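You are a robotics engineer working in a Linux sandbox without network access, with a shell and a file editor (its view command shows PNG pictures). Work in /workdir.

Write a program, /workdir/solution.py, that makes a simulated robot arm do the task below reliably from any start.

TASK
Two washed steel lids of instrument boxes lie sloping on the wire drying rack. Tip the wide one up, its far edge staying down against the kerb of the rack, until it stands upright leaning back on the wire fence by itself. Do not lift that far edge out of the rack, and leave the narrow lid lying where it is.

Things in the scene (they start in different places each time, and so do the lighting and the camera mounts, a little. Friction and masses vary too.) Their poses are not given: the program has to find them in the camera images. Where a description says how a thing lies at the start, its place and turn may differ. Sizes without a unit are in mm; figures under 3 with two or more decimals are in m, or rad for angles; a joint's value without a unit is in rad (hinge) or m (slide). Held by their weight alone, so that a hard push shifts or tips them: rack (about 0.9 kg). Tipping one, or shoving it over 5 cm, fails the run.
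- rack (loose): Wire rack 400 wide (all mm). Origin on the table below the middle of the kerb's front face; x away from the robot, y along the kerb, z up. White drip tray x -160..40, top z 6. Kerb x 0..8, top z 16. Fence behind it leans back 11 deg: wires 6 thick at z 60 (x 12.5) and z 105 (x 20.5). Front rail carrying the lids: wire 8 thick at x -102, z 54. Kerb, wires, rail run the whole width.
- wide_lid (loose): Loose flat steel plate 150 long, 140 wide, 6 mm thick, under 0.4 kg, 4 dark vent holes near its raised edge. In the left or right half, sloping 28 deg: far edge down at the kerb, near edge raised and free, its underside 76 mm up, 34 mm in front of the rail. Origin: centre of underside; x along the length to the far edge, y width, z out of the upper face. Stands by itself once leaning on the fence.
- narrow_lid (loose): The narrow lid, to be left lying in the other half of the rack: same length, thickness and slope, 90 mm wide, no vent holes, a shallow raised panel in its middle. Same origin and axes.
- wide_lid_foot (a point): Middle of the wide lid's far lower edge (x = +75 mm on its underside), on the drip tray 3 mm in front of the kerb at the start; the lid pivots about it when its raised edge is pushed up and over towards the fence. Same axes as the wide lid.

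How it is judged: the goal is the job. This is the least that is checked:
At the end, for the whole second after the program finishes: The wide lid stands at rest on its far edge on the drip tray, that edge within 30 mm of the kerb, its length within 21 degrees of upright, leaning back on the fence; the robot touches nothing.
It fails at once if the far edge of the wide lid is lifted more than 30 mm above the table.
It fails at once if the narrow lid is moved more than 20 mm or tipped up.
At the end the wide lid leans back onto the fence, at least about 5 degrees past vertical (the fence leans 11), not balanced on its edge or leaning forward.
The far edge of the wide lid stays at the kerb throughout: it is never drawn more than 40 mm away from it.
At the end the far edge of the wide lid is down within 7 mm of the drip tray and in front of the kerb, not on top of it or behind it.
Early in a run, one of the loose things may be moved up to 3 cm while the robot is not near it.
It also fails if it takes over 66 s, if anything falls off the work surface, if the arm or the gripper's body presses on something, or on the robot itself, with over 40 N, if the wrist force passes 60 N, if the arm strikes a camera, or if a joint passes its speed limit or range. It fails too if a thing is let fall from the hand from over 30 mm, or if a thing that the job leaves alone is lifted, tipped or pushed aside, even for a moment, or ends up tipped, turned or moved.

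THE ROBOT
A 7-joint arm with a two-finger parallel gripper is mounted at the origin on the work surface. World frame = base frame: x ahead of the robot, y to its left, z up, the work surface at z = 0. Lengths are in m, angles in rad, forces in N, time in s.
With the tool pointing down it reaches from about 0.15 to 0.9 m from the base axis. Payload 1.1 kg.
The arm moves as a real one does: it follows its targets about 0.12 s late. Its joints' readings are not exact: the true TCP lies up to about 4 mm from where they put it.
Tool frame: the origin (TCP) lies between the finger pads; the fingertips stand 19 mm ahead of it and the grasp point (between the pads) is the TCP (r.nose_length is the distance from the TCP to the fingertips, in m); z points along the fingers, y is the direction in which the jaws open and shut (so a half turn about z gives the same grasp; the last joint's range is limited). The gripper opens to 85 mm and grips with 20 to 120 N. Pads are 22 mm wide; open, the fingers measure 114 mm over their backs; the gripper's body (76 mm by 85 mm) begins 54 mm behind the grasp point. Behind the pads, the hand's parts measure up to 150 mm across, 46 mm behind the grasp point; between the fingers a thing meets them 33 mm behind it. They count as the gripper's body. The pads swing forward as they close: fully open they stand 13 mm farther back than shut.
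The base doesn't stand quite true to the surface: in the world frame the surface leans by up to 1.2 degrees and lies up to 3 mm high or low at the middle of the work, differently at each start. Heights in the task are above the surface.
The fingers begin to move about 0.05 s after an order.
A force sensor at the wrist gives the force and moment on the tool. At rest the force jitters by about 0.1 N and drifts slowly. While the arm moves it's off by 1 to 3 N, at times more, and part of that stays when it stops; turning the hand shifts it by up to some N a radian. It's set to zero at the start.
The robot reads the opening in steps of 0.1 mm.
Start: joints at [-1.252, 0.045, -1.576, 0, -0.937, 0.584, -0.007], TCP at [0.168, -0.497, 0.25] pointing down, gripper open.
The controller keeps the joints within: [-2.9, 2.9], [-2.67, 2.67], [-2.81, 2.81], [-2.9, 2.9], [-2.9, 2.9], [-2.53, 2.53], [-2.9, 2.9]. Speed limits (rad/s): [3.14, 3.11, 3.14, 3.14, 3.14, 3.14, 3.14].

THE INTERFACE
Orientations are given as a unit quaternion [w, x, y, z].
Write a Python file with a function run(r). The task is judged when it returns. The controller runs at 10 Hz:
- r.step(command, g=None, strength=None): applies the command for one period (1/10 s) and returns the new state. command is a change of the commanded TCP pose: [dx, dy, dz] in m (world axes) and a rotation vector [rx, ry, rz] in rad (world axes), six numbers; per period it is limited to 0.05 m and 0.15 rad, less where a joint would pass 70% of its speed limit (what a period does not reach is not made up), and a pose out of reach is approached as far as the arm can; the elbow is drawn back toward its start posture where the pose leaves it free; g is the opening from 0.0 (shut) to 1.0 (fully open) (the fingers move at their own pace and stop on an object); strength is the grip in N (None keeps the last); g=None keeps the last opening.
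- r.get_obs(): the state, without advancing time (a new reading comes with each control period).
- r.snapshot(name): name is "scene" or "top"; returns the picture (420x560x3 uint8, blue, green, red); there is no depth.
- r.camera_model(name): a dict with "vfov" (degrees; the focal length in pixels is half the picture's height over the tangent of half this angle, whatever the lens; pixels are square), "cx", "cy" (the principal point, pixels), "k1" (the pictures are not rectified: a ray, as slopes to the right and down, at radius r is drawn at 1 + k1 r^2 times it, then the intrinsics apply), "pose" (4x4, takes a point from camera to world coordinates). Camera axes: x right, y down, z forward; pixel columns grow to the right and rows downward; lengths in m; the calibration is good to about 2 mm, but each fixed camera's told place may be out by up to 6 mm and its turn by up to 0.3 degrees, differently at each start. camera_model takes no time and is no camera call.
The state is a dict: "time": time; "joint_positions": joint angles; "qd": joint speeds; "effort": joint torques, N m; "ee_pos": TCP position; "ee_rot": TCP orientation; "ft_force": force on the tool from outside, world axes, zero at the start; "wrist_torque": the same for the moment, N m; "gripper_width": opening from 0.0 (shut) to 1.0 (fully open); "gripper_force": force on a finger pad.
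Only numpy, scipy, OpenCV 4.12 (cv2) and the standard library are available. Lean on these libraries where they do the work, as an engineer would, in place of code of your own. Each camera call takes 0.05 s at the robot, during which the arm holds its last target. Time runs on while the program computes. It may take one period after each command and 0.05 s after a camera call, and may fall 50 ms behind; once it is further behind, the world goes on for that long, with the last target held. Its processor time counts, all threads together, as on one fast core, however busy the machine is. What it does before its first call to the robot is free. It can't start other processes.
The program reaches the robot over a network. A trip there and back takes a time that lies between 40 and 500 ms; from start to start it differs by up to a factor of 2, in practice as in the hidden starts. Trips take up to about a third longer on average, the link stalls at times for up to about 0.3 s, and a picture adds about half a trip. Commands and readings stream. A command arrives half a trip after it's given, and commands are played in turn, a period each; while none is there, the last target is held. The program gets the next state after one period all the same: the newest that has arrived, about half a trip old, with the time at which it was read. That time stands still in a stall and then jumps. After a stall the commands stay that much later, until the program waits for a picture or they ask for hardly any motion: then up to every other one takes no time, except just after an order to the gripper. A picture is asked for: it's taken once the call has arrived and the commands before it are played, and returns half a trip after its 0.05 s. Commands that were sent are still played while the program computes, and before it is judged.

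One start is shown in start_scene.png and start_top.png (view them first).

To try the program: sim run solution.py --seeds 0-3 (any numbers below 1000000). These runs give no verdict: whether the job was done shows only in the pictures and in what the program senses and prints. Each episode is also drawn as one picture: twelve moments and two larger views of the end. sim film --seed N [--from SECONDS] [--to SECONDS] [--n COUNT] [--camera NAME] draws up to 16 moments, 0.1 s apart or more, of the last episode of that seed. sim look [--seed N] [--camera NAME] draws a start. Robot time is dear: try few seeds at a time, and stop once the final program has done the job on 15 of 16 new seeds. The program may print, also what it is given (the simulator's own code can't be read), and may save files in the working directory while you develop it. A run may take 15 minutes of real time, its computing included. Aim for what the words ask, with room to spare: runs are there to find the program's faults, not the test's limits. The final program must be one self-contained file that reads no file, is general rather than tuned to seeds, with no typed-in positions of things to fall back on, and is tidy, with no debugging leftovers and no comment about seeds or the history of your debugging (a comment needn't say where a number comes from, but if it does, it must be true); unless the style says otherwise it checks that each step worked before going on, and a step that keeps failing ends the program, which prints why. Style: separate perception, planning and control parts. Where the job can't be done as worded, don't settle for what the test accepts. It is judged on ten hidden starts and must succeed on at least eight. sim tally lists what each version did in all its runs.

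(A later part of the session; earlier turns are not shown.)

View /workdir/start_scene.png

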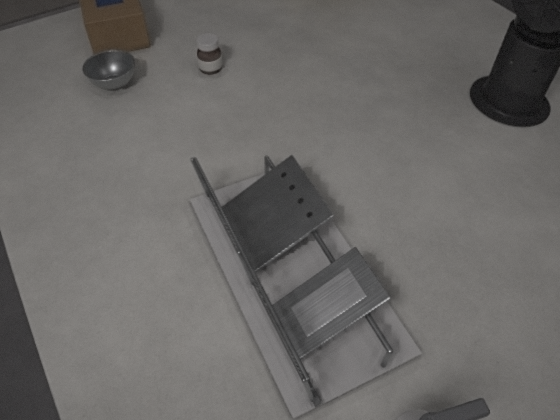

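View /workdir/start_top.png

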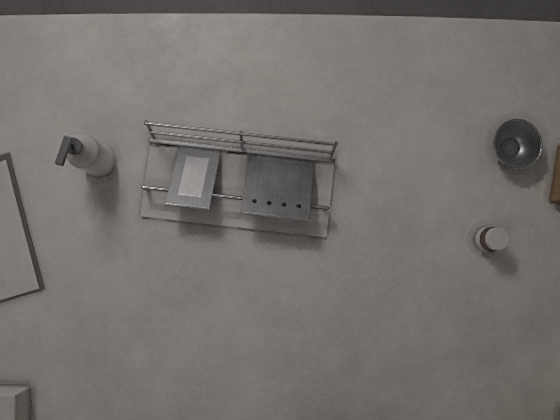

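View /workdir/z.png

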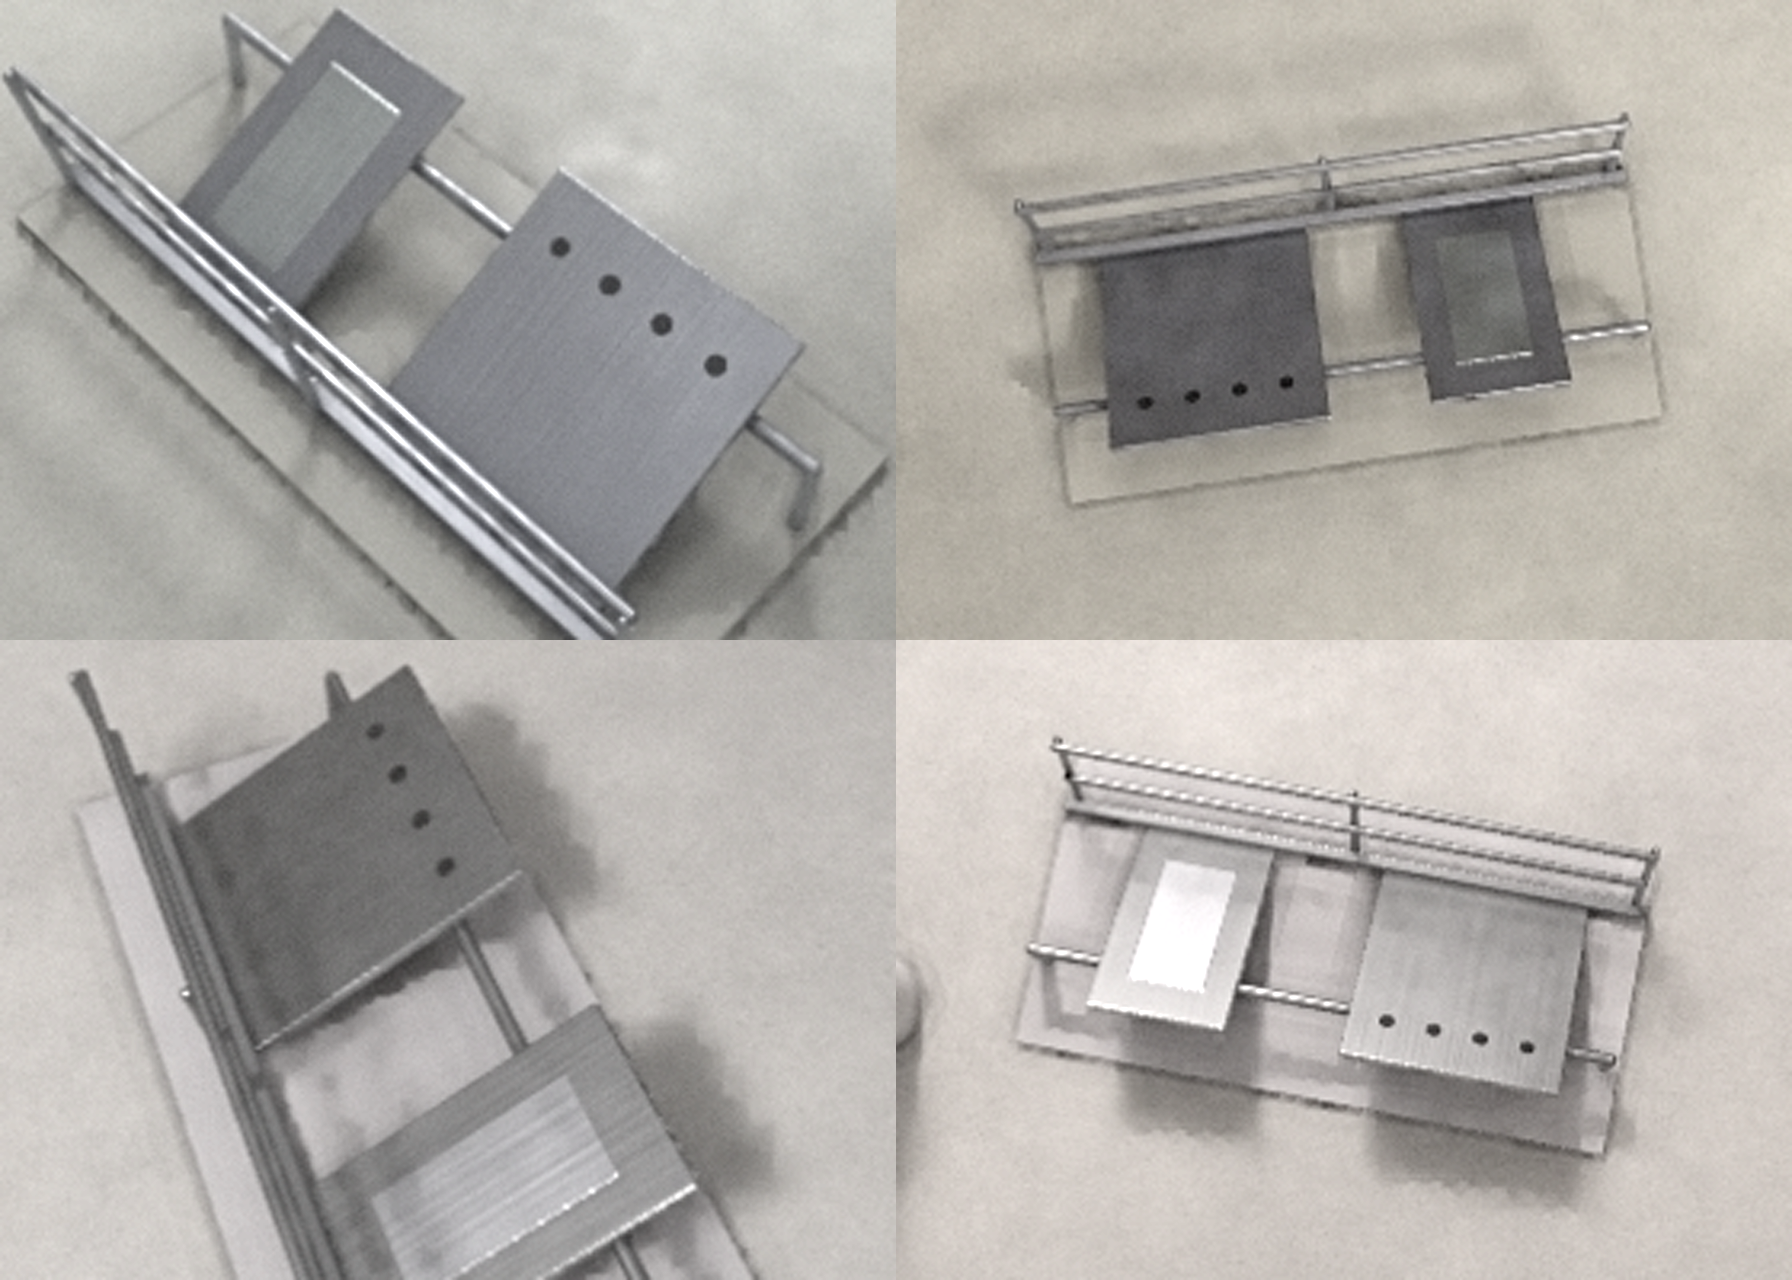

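```bash
cd /workdir; cat > p0.py <<'E'
import pickle,glob,cv2,numpy as np,time
class Camera:
    def __init__(s,m):
        f=210/np.tan(np.radians(m['vfov'])/2)
        s.f=f;s.c=np.array([m['cx'],m['cy']]);s.k1=m['k1'];s.R=m['pose'][:3,:3];s.p=m['pose'][:3,3].copy()
        s.K=np.array([[f,0,s.c[0]],[0,f,s.c[1]],[0,0,1]])
    def project(s,P):
        q=(P-s.p)@s.R; u=q[...,:2]/q[...,2:]
        return s.c+s.f*u*(1+s.k1*(u**2).sum(-1,keepdims=True))
    def rays(s,px):
        u=cv2.undistortPoints(np.asarray(px,float).reshape(-1,1,2),s.K,np.array([s.k1,0,0,0])).reshape(-1,2)
        return np.c_[u,np.ones(len(u))]@s.R.T
    def onplane(s,px,z):
        d=s.rays(px); return s.p+d*((z-s.p[2])/d[:,2:])
def spots(img):
    g=np.log(cv2.GaussianBlur(img.astype(np.float32).mean(2),(0,0),0.8)+5)
    dark=None
    for k in (np.ones((1,13),np.uint8),np.ones((13,1),np.uint8),np.eye(11,dtype=np.uint8),np.eye(11,dtype=np.uint8)[::-1].copy()):
        b=cv2.morphologyEx(g,cv2.MORPH_BLACKHAT,k); dark=b if dark is None else np.minimum(dark,b)
    sm=cv2.GaussianBlur(dark,(0,0),1.2)
    ys,xs=np.nonzero((sm==cv2.dilate(sm,np.ones((7,7),np.uint8)))&(sm>0.08))
    out=[]
    for x,y in zip(xs,ys):
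        if 5<=x<555 and 5<=y<415:
            w=np.maximum(dark[y-4:y+5,x-4:x+5]-0.4*dark[y,x],0); m=cv2.moments(w)
            out.append((x-4+m['m10']/m['m00'],y-4+m['m01']/m['m00'],sm[y,x]))
    return np.array(out)
from scipy.spatial import cKDTree
def rows(cam,S):
    P=cam.onplane(S[:,:2],0.068)[:,:2];T=cKDTree(P);res=[]
    for i,j in T.query_pairs(0.098):
        if P[i,1]>P[j,1]:i,j=j,i
        v=P[j]-P[i]
        if np.hypot(*v)<0.082: continue
        d,k=T.query([P[i]+v/3,P[i]+2*v/3])
        if d.max()<0.003: 
            ids=[i,*k,j];res.append((S[ids,2].min(),ids,np.hypot(*v),d.max()))
    return sorted(res,key=lambda a:-a[0])
if __name__=='__main__':
  tiles=[]
  for f in sorted(glob.glob('data/g*.pkl')):
    d=pickle.load(open(f,'rb'));C={};px={}
    for n in('scene','top'):
        C[n]=c=Camera(d[n+'_m']);t=time.time();S=spots(d[n]);R=rows(c,S);px[n]=S[R[0][1],:2]
        P=c.onplane(px[n],0.068);v=P[3]-P[0]
        print(f,n,len(S),[(round(a[0],2),round(a[2],4),round(a[3],4)) for a in R],P.mean(0).round(4),np.degrees(np.arctan2(-v[0],v[1])).round(2),round(time.time()-t,3))
        ey=v/np.linalg.norm(v);ex=np.cross(ey,[0,0,1]);a=np.radians(28);el=ex*np.cos(a)-np.array([0,0,1])*np.sin(a)
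        X,Y=np.meshgrid(np.arange(-50,150,.5),np.arange(-90,90,.5),indexing='ij')
        uv=c.project(P.mean(0)+X[...,None]*1e-3*el+Y[...,None]*1e-3*ey).astype(np.float32)
        im=cv2.remap(d[n],uv[...,0],uv[...,1],cv2.INTER_CUBIC).mean(2);tiles.append(im/im.mean())
  for k in (0,1):
    m=np.mean(tiles[k::2],0)
    p=m[:,100:260].mean(1);g=np.abs(np.gradient(p));print('near edge',-50+.5*np.argmax(g[:70]), p[25:55].round(2))
    p=m[120:200].mean(0);g=np.abs(np.gradient(p));print('sides',-90+.5*np.argmax(g[:100]),-90+.5*(260+np.argmax(g[260:])))
  cv2.imwrite('z.png',cv2.resize(np.hstack([np.mean(tiles[k::2],0) for k in (0,1)])*130,None,fx=2,fy=2))
E
python3 p0.py
```

View /workdir/z.png

```text
data/g00.pkl scene 114 [(np.float64(0.62), np.float64(0.0891), np.float64(0.0002))] [0.5138 0.082  0.068 ] 15.81 0.041
data/g00.pkl top 70 [(np.float64(0.42), np.float64(0.09), np.float64(0.0002)), (np.float64(0.16), np.float64(0.0835), np.float64(0.0014)), (np.float64(0.16), np.float64(0.0846), np.float64(0.0006))] [0.506  0.0877 0.068 ] 15.46 0.027
data/g01.pkl scene 63 [(np.float64(0.23), np.float64(0.0892), np.float64(0.0004))] [ 0.5798 -0.0541  0.068 ] -16.77 0.026
data/g01.pkl top 64 [(np.float64(0.51), np.float64(0.0905), np.float64(0.0003)), (np.float64(0.18), np.float64(0.0857), np.float64(0.0024)), (np.float64(0.14), np.float64(0.0896), np.float64(0.0025)), (np.float64(0.14), np.float64(0.0841), np.float64(0.0019)), (np.float64(0.14), np.float64(0.0889), np.float64(0.0016)), (np.float64(0.14), np.float64(0.0879), np.float64(0.0025)), (np.float64(0.14), np.float64(0.0887), np.float64(0.002)), (np.float64(0.13), np.float64(0.0892), np.float64(0.0026)), (np.float64(0.13), np.float64(0.0856), np.float64(0.0014)), (np.float64(0.13), np.float64(0.091), np.float64(0.0027))] [ 0.5909 -0.0481  0.068 ] -16.92 0.025
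data/g03547.pkl scene 88 [(np.float64(0.47), np.float64(0.0904), np.float64(0.0001))] [0.485  0.0524 0.068 ] -4.03 0.023
data/g03547.pkl top 31 [(np.float64(0.36), np.float64(0.0904), np.float64(0.0003))] [0.4819 0.052  0.068 ] -3.87 0.017
data/g05719.pkl scene 107 [(np.float64(0.42), np.float64(0.0896), np.float64(0.0002))] [0.5114 0.0253 0.068 ] -16.05 0.029
data/g05719.pkl top 62 [(np.float64(0.54), np.float64(0.0896), np.float64(0.0002)), (np.float64(0.18), np.float64(0.0859), np.float64(0.0022))] [0.5047 0.0238 0.068 ] -16.01 0.02
data/g12134.pkl scene 87 [(np.float64(0.16), np.float64(0.0909), np.float64(0.0006)), (np.float64(0.09), np.float64(0.0948), np.float64(0.0013))] [ 0.5319 -0.1286  0.068 ] -14.22 0.02
data/g12134.pkl top 60 [(np.float64(0.41), np.float64(0.0895), np.float64(0.0004))] [ 0.5322 -0.1233  0.068 ] -14.69 0.024
data/g38670.pkl scene 110 [(np.float64(0.52), np.float64(0.0897), np.float64(0.0002)), (np.float64(0.29), np.float64(0.086), np.float64(0.0011)), (np.float64(0.2), np.float64(0.0829), np.float64(0.0021)), (np.float64(0.15), np.float64(0.0933), np.float64(0.0012)), (np.float64(0.12), np.float64(0.0922), np.float64(0.0004)), (np.float64(0.12), np.float64(0.0944), np.float64(0.0022)), (np.float64(0.1), np.float64(0.0938), np.float64(0.0008))] [0.4736 0.1595 0.068 ] -6.77 0.034
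data/g38670.pkl top 39 [(np.float64(0.41), np.float64(0.0903), np.float64(0.0004))] [0.4733 0.1625 0.068 ] -7.49 0.018
data/g54103.pkl scene 50 [(np.float64(0.3), np.float64(0.0893), np.float64(0.0009))] [ 0.5868 -0.1802  0.068 ] 2.82 0.025
data/g54103.pkl top 39 [(np.float64(0.34), np.float64(0.0898), np.float64(0.0001)), (np.float64(0.14), np.float64(0.0868), np.float64(0.0024))] [ 0.5843 -0.1898  0.068 ] 2.64 0.018
data/g62133.pkl scene 72 [(np.float64(0.19), np.float64(0.0891), np.float64(0.0004))] [ 0.5387 -0.0697  0.068 ] -11.82 0.019
data/g62133.pkl top 59 [(np.float64(0.29), np.float64(0.09), np.float64(0.0003))] [ 0.538  -0.0734  0.068 ] -12.49 0.021
data/g75798.pkl scene 89 [(np.float64(0.27), np.float64(0.0885), np.float64(0.0004)), (np.float64(0.15), np.float64(0.0966), np.float64(0.0017)), (np.float64(0.12), np.float64(0.0953), np.float64(0.0028))] [0.5811 0.0107 0.068 ] -9.17 0.025
data/g75798.pkl top 68 [(np.float64(0.51), np.float64(0.0904), np.float64(0.0001)), (np.float64(0.19), np.float64(0.09), np.float64(0.0004)), (np.float64(0.19), np.float64(0.0911), np.float64(0.002))] [0.5836 0.008  0.068 ] -9.28 0.025
data/g80652.pkl scene 70 [(np.float64(0.24), np.float64(0.0869), np.float64(0.0004))] [ 0.4354 -0.1794  0.068 ] -14.1 0.023
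data/g80652.pkl top 60 [(np.float64(0.57), np.float64(0.0899), np.float64(0.0003)), (np.float64(0.14), np.float64(0.0863), np.float64(0.0029)), (np.float64(0.1), np.float64(0.0957), np.float64(0.0019)), (np.float64(0.1), np.float64(0.0933), np.float64(0.0001))] [ 0.4366 -0.1933  0.068 ] -14.24 0.026
data/g87404.pkl scene 56 [(np.float64(0.56), np.float64(0.0896), np.float64(0.0001))] [0.5947 0.0368 0.068 ] 9.53 0.021
data/g87404.pkl top 44 [(np.float64(0.47), np.float64(0.0898), np.float64(0.0003)), (np.float64(0.19), np.float64(0.086), np.float64(0.0025))] [0.6036 0.0342 0.068 ] 9.63 0.02
data/g97054.pkl scene 75 [(np.float64(0.59), np.float64(0.0898), np.float64(0.0001))] [0.5675 0.1547 0.068 ] 9.7 0.027
data/g97054.pkl top 30 [(np.float64(0.47), np.float64(0.0901), np.float64(0.0003))] [0.5633 0.152  0.068 ] 9.61 0.018
near edge -30.0 [1.44 1.44 1.44 1.44 1.45 1.45 1.45 1.46 1.46 1.46 1.45 1.42 1.39 1.33
 1.25 1.17 1.09 1.02 0.95 0.9  0.87 0.86 0.86 0.86 0.86 0.87 0.87 0.88
 0.88 0.88]
sides -69.0 66.5
near edge -28.5 [1.4  1.4  1.4  1.4  1.4  1.39 1.38 1.36 1.33 1.29 1.25 1.23 1.23 1.24
 1.25 1.25 1.21 1.14 1.05 0.96 0.89 0.84 0.83 0.83 0.84 0.85 0.86 0.87
 0.87 0.87]
sides -70.0 70.0
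[ WARN:0@1.837] global loadsave.cpp:1063 imwrite_ Unsupported depth image for selected encoder is fallbacked to CV_8U.
```

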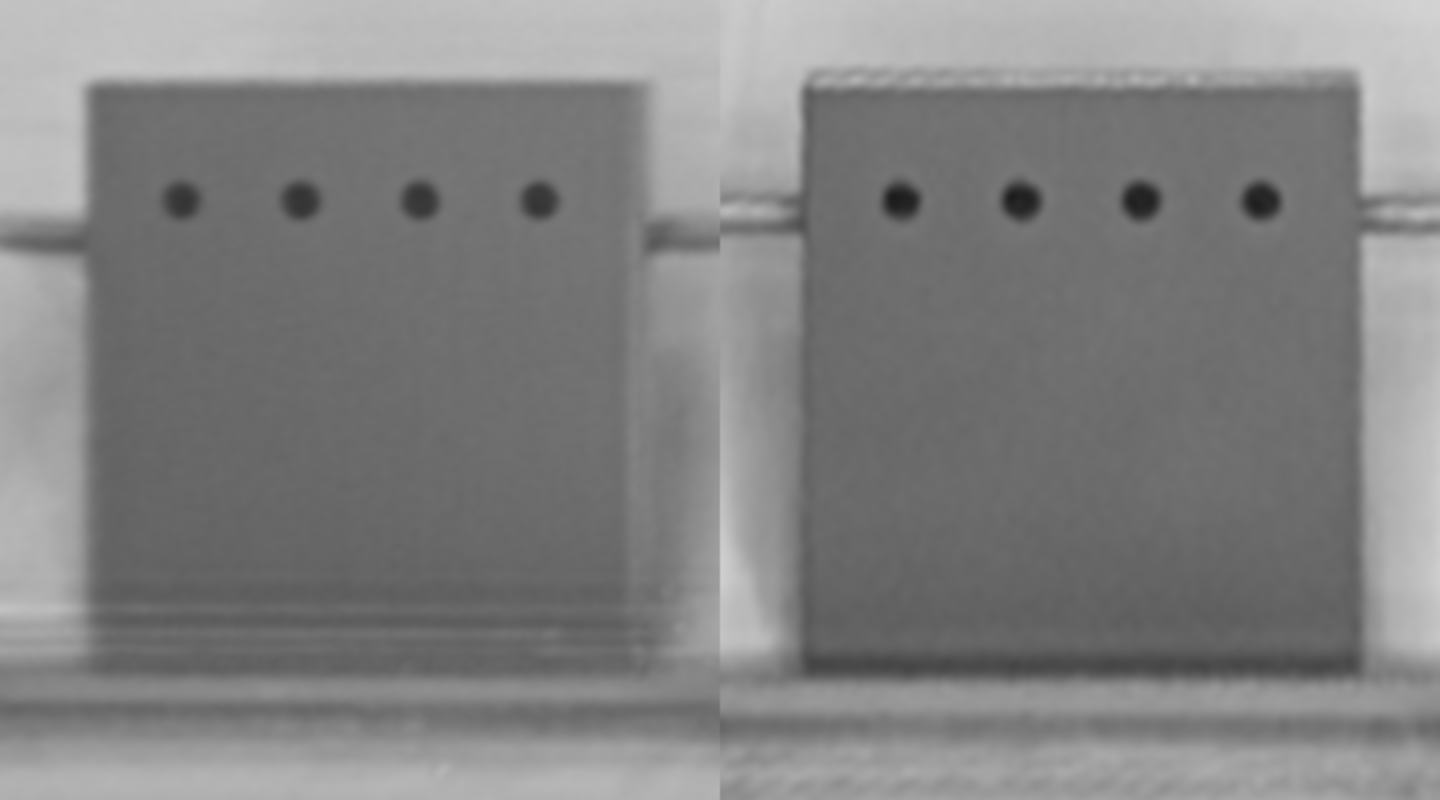

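```bash
cd /workdir; python3 - <<'E'
src=open('p0.py').read().split("if __name__")[0]
src+='''
from scipy.spatial.transform import Rotation as Ro
Z=np.array([0,0,1.]);rad=np.radians
def run(r):
    log={'shots':[],'obs':[]}
    C={n:Camera(r.camera_model(n)) for n in('scene','top')}
    for n in C: log[n+'_m']=r.camera_model(n)
    def shot(tag):
        im={n:r.snapshot(n) for n in C}; log['shots'].append((tag,im,r.get_obs())); return im
    def locate(im):
        Ps=[]
        for n,c in C.items():
            S=spots(im[n]);R=rows(c,S);Ps.append(c.onplane(S[R[0][1],:2],0.068))
        P=np.mean(Ps,0);v=P[3]-P[0];ey=v/np.linalg.norm(v);ex=np.cross(ey,Z)
        a=rad(28);foot=P.mean(0)+0.12*(ex*np.cos(a)-Z*np.sin(a))-0.006*(ex*np.sin(a)+Z*np.cos(a))
        print('foot',foot.round(4),np.degrees(np.arctan2(ex[1],ex[0])).round(2));return foot,ex
    o=r.get_obs();rot=lambda o:Ro.from_quat(np.roll(o['ee_rot'],-1))
    st={'p':o['ee_pos'].copy(),'R':rot(o)}
    def step(p,R,g=None):
        o=r.step(np.r_[p-st['p'],(R*st['R'].inv()).as_rotvec()],g);st['p']=p;st['R']=R;log['obs'].append((o,p,R.as_quat()));return o
    def settle(n=7):
        for _ in range(n):o=step(st['p'],st['R'])
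        print('t %.1f'%o['time'],'err',((o['ee_pos']-st['p'])*1e3).round(1),np.degrees((rot(o)*st['R'].inv()).magnitude()).round(2),'q',o['joint_positions'].round(2),'F',o['ft_force'].round(1),'w',round(o['gripper_width']*85,1))
    def move(p,R,v=0.2,w=0.7,g=None):
        p0,R0=st['p'],st['R'];rv=(R*R0.inv()).as_rotvec()
        n=int(max(np.linalg.norm(p-p0)/v,np.linalg.norm(rv)/w)*15)+2
        for i in range(1,n+1):
            s=i/n;s=s*s*(3-2*s);step(p0+s*(p-p0),Ro.from_rotvec(s*rv)*R0,g)
    W=0.040
    def pose(th,depth,drop=0):
        phi=rad(np.interp(th,[28,101],[48,104]));t=rad(th)
        f=foot+ex*(0.003-0.006*np.sin(min(t,np.pi/2)))
        E=f+0.15*(-ex*np.cos(t)+Z*np.sin(t))
        z=ex*np.cos(phi)-Z*np.sin(phi);n=ex*np.sin(phi)+Z*np.cos(phi)
        return E+(depth-0.016)*z+(W/2-drop)*n,Ro.from_matrix(np.c_[np.cross(-n,z),-n,z])
    foot,ex=locate(shot('start'))
    p,R=pose(28,-0.05,0.012)
    move(np.r_[p[:2],0.25],R,0.25,g=W/0.085);settle()
    move(p,R);settle()
    foot,ex=locate(shot('standoff'))
    move(*pose(28,-0.03,0.012));move(*pose(28,0.02,0.012),v=0.05);settle();shot('in')
    move(*pose(28,0.02),v=0.03)
    th=28
    for tgt in (45,60,75,90,101):
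        n=int((tgt-th)/1.2)+1
        for i in range(1,n+1):
            s=i/n;s=s*s*(3-2*s);step(*pose(th+s*(tgt-th),0.02))
        th=tgt;settle();shot(tgt)
    move(*pose(101,0.02,0.012),v=0.03);move(*pose(101,-0.06,0.012),v=0.08)
    move(st['p']-ex*0.2,pose(75,0)[1]);settle();shot('end')
    log['foot']=foot;log['ex']=ex
    pickle.dump(log,open('data/r%05d.pkl'%int(log['top_m']['pose'][2,3]*1e7%1e5),'wb'))
'''
open('proto.py','w').write(src)
E
sim run proto.py --seeds 2,9
```

```text
seed 2: ran (32.42 s)
  peaks (forces smoothed over 0.04 s; joint_speed as a share of its limit): {'wrist_N': 2.98, 'joint_speed': 0.22}
  printed:
    foot [ 0.536  -0.2116  0.0064] -14.17
    t 3.9 err [ 0.4 -1.1  1.1] 0.24 q [-0.82 -0.84 -2.35  0.44 -1.01  0.01  0.89] F [-0.2 -0.1  0.4] w 40.0
    t 5.6 err [ 0.1 -0.5  0.7] 0.1 q [-0.84 -0.77 -2.59  0.57 -0.81 -0.04  0.67] F [-0.4 -0.2  0.3] w 40.0
    foot [ 0.5361 -0.2113  0.0064] -13.95
    t 9.2 err [ 0.  -0.5  0.7] 0.11 q [-0.73 -0.47 -2.59  0.76 -0.53 -0.07  0.49] F [-0.2 -0.2  0.1] w 40.0
    t 13.0 err [-0.4 -0.   0.3] 0.14 q [-0.52 -0.28 -2.24  0.21 -0.74 -0.03  1.17] F [-1.5 -0.2 -0.3] w 40.0
    t 15.9 err [-0.5 -0.2  0.4] 0.11 q [-0.44 -0.1  -1.99  0.07 -0.77  0.18  1.34] F [-1.  -0.1 -0.6] w 40.0
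    t 18.8 err [-0.1 -0.3  0.7] 0.08 q [-0.4   0.11 -1.73  0.02 -0.81  0.39  1.41] F [-0.5 -0.3 -0.4] w 40.0
    t 21.7 err [-0.1 -0.4  0.7] 0.08 q [-0.37  0.34 -1.45 -0.01 -0.85  0.6   1.45] F [ 0.  -0.2  0.1] w 40.0
    t 24.4 err [-0.2 -0.3  0.6] 0.09 q [-0.36  0.52 -1.24 -0.03 -0.86  0.77  1.46] F [-0.  -0.1  0.2] w 40.0
    t 30.0 err [ 0.4 -0.5  1.1] 0.12 q [-0.45 -0.25 -1.9   0.02 -0.97  0.42  1.36] F [-0.3 -0.4 -0. ] w 40.0
seed 9: ran (33.57 s)
  peaks (forces smoothed over 0.04 s; joint_speed as a share of its limit): {'wrist_N': 2.91, 'joint_speed': 0.29}
  printed:
    foot [0.7009 0.0527 0.0064] 9.58
    t 5.4 err [ 0.6 -0.8  0.9] 0.19 q [-0.11 -0.44 -2.16  0.27 -0.77 -0.04  1.16] F [-0.3 -0.4  0.1] w 40.0
    t 7.1 err [ 0.7 -0.7  0.9] 0.18 q [-0.13 -0.3  -2.34  0.48 -0.57 -0.14  0.9 ] F [-0.3 -0.4 -0. ] w 40.0
    foot [0.7009 0.0527 0.0064] 9.6
    t 10.5 err [ 0.2 -0.4  0.8] 0.09 q [-0.1  -0.07 -2.3   0.74 -0.39 -0.13  0.64] F [-0.5 -0.4  0.3] w 40.0
    t 14.3 err [-0.2 -0.4  0.4] 0.08 q [ 0.    0.04 -1.97  0.13 -0.59  0.04  1.32] F [-0.4 -0.6 -1.5] w 40.0
    t 17.3 err [-0.3 -0.4  0.5] 0.09 q [ 0.04  0.19 -1.7   0.05 -0.68  0.27  1.42] F [-0.8 -0.6 -0.9] w 40.0
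    t 20.1 err [-0.2 -0.4  0.6] 0.08 q [ 0.06  0.39 -1.4   0.01 -0.74  0.51  1.46] F [-0.6 -0.4 -0.7] w 40.0
    t 23.1 err [-0.5 -0.4  0.8] 0.1 q [ 0.08  0.63 -1.07 -0.01 -0.77  0.78  1.48] F [-0.4 -0.4  0. ] w 40.0
    t 25.7 err [ 0.2 -0.3  0.6] 0.08 q [ 0.09  0.82 -0.8  -0.02 -0.75  1.01  1.49] F [-1.1 -0.7 -0.9] w 40.0
    t 31.3 err [ 0.5 -0.4  0.4] 0.11 q [ 0.03  0.05 -1.64  0.01 -0.84  0.51  1.44] F [-0.2 -0.2 -0.2] w 40.0
seed 2 drawn, picture: /workdir/pics/film_14_2.png
seed 9 drawn, picture: /workdir/pics/film_14_9.png
2 run
```

View /workdir/pics/film_14_2.png

```bash
cd /workdir; cat > shots.py <<'E'
import pickle,sys,cv2,numpy as np
from p0 import Camera
rows=[]
for f in sys.argv[1:]:
    d=pickle.load(open(f,'rb'))
    for n in('scene','top'):
        c=Camera(d[n+'_m']);u,v=c.project(d['foot']-0.04*d['ex']+[0,0,.09]);row=[]
        for tag,im,o in d['shots'][2:]:
            t=cv2.getRectSubPix(im[n],(140,160),(u,v));t=cv2.convertScaleAbs(cv2.resize(t,None,fx=2,fy=2,interpolation=cv2.INTER_CUBIC),alpha=1.7)
            cv2.putText(t,str(tag),(5,20),0,.6,(0,255,255));row.append(t)
        rows.append(np.hstack(row))
cv2.imwrite('z.png',np.vstack(rows))
E
python3 shots.py data/r*.pkl
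```

View /workdir/z.png

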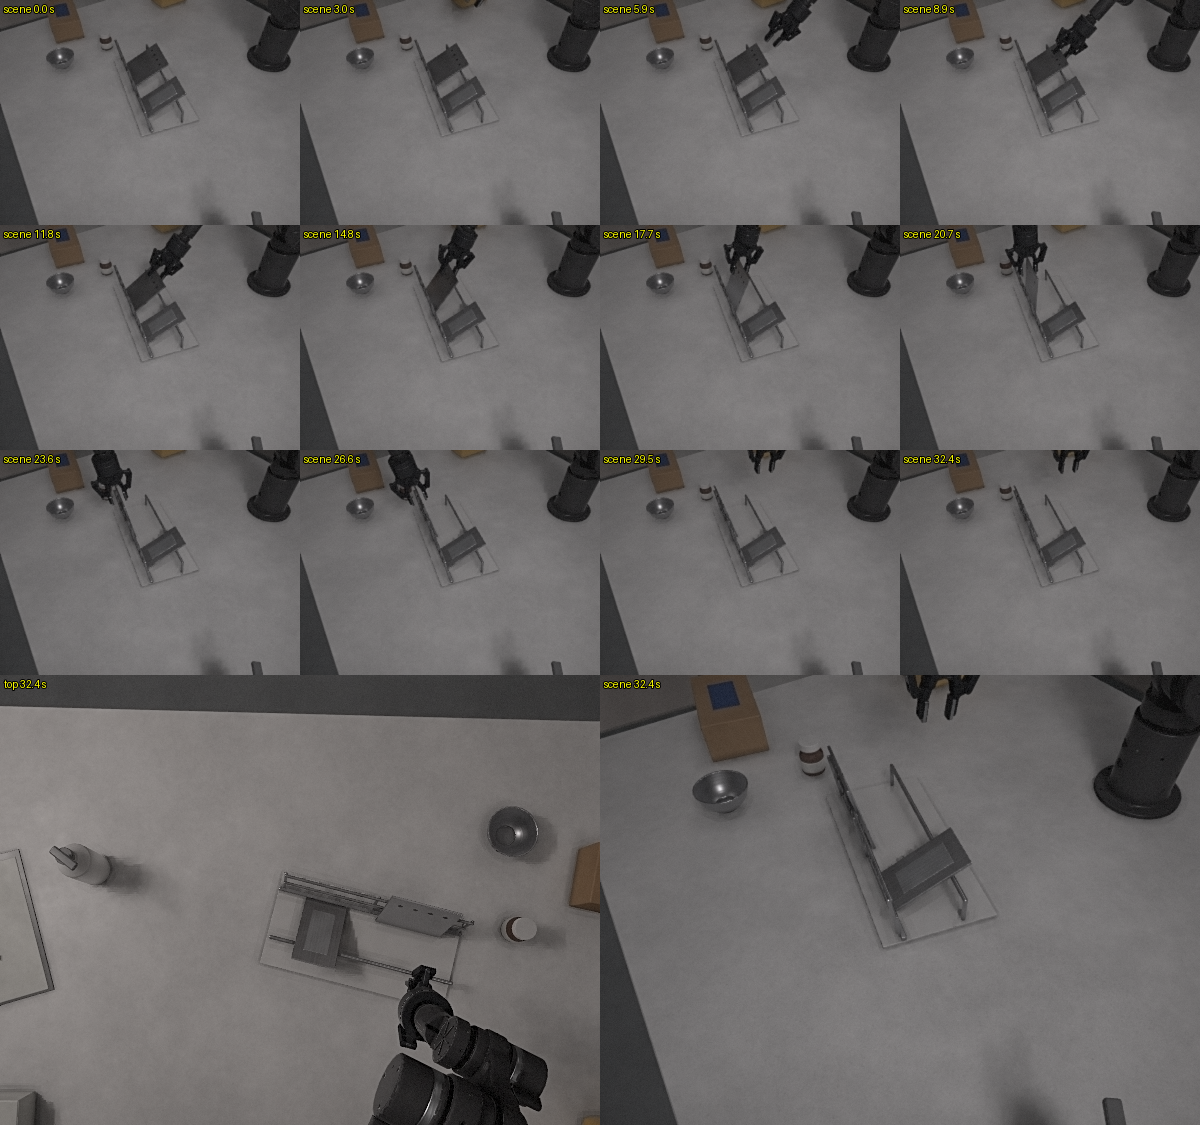

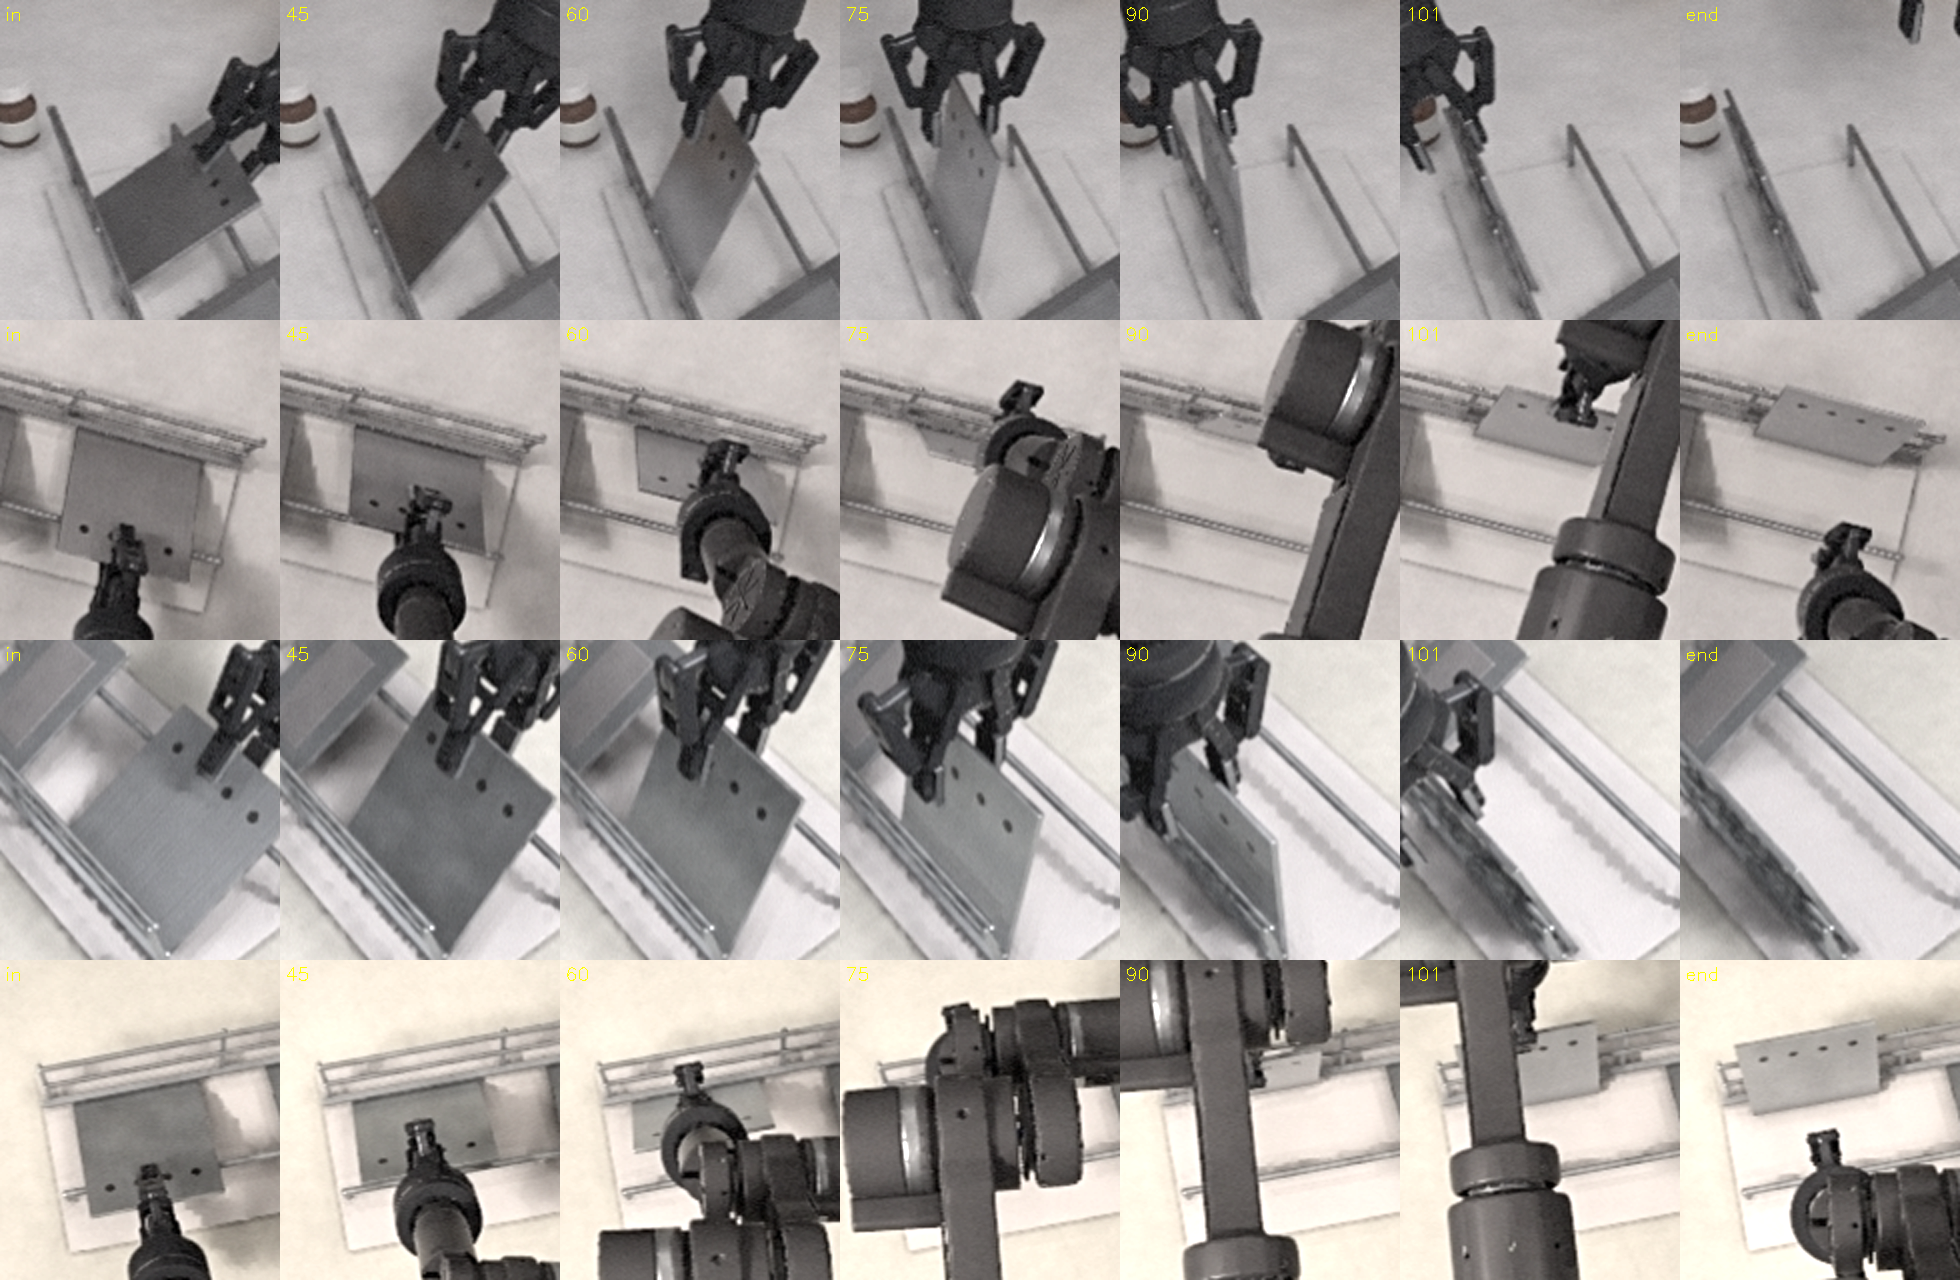

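```bash
cd /workdir; cat > kin.py <<'E'
import pickle,glob,numpy as np
from scipy.spatial.transform import Rotation as Ro
from scipy.optimize import least_squares
O=[o for f in glob.glob('data/r*.pkl') for o,_,_ in pickle.load(open(f,'rb'))['obs'][::3]]
Q=np.array([o['joint_positions'] for o in O]);P=np.array([o['ee_pos'] for o in O]);R=Ro.from_quat(np.roll([o['ee_rot'] for o in O],-1,1))
import itertools
best=[]
for s in itertools.product((1,-1),repeat=5):
  for a4,a7 in itertools.product('xz',repeat=2):
    ax=[np.array([0,0,1.]),np.array([0,1.,0]),np.array([0,s[0],0.]),np.eye(3)['xyz'.index(a4)]*s[1],np.array([0,s[2],0.]),np.array([0,s[3],0.]),np.eye(3)['xyz'.index(a7)]*s[4]]
    Rs=[];C=Ro.identity(len(Q))
    for i in range(7): C=C*Ro.from_rotvec(Q[:,i:i+1]*ax[i]);Rs.append(C)
    D=C.inv()*R;e=(D*D.mean().inv()).magnitude().mean();best.append((e,ax,Rs,D.mean()))
best.sort(key=lambda a:a[0]);e,ax,Rs,D=best[0];print(e,best[1][0],ax,D.as_matrix().round(2))
A=np.concatenate([r.as_matrix() for r in Rs],2).reshape(-1,21)
x=np.linalg.lstsq(A,P.ravel(),rcond=1e-4)[0];print(x.reshape(7,3).round(3),np.abs(A@x-P.ravel()).max())
E
python3 kin.py; sim film --seed 9 --from 20 --to 30 --n 6 --camera top; sim film --seed 9 --n 4 --camera side
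```

View /workdir/pics/film_14_9.png

```text
2.4989714292627953e-16 0.2428932840729427 [array([0., 0., 1.]), array([0., 1., 0.]), array([ 0., -1.,  0.]), array([0., 0., 1.]), array([ 0., -1.,  0.]), array([0., 1., 0.]), array([0., 0., 1.])] [[-1.  0.  0.]
 [-0. -1.  0.]
 [ 0. -0.  1.]]
[[ 0.     0.004  0.273]
 [-0.     0.004  0.396]
 [ 0.     0.004  0.218]
 [ 0.    -0.003  0.218]
 [-0.    -0.003  0.129]
 [ 0.    -0.003  0.145]
 [ 0.    -0.     0.145]] 1.2212453270876722e-15
picture: /workdir/pics/part_0_9.png
refused: cameras: scene, top
```

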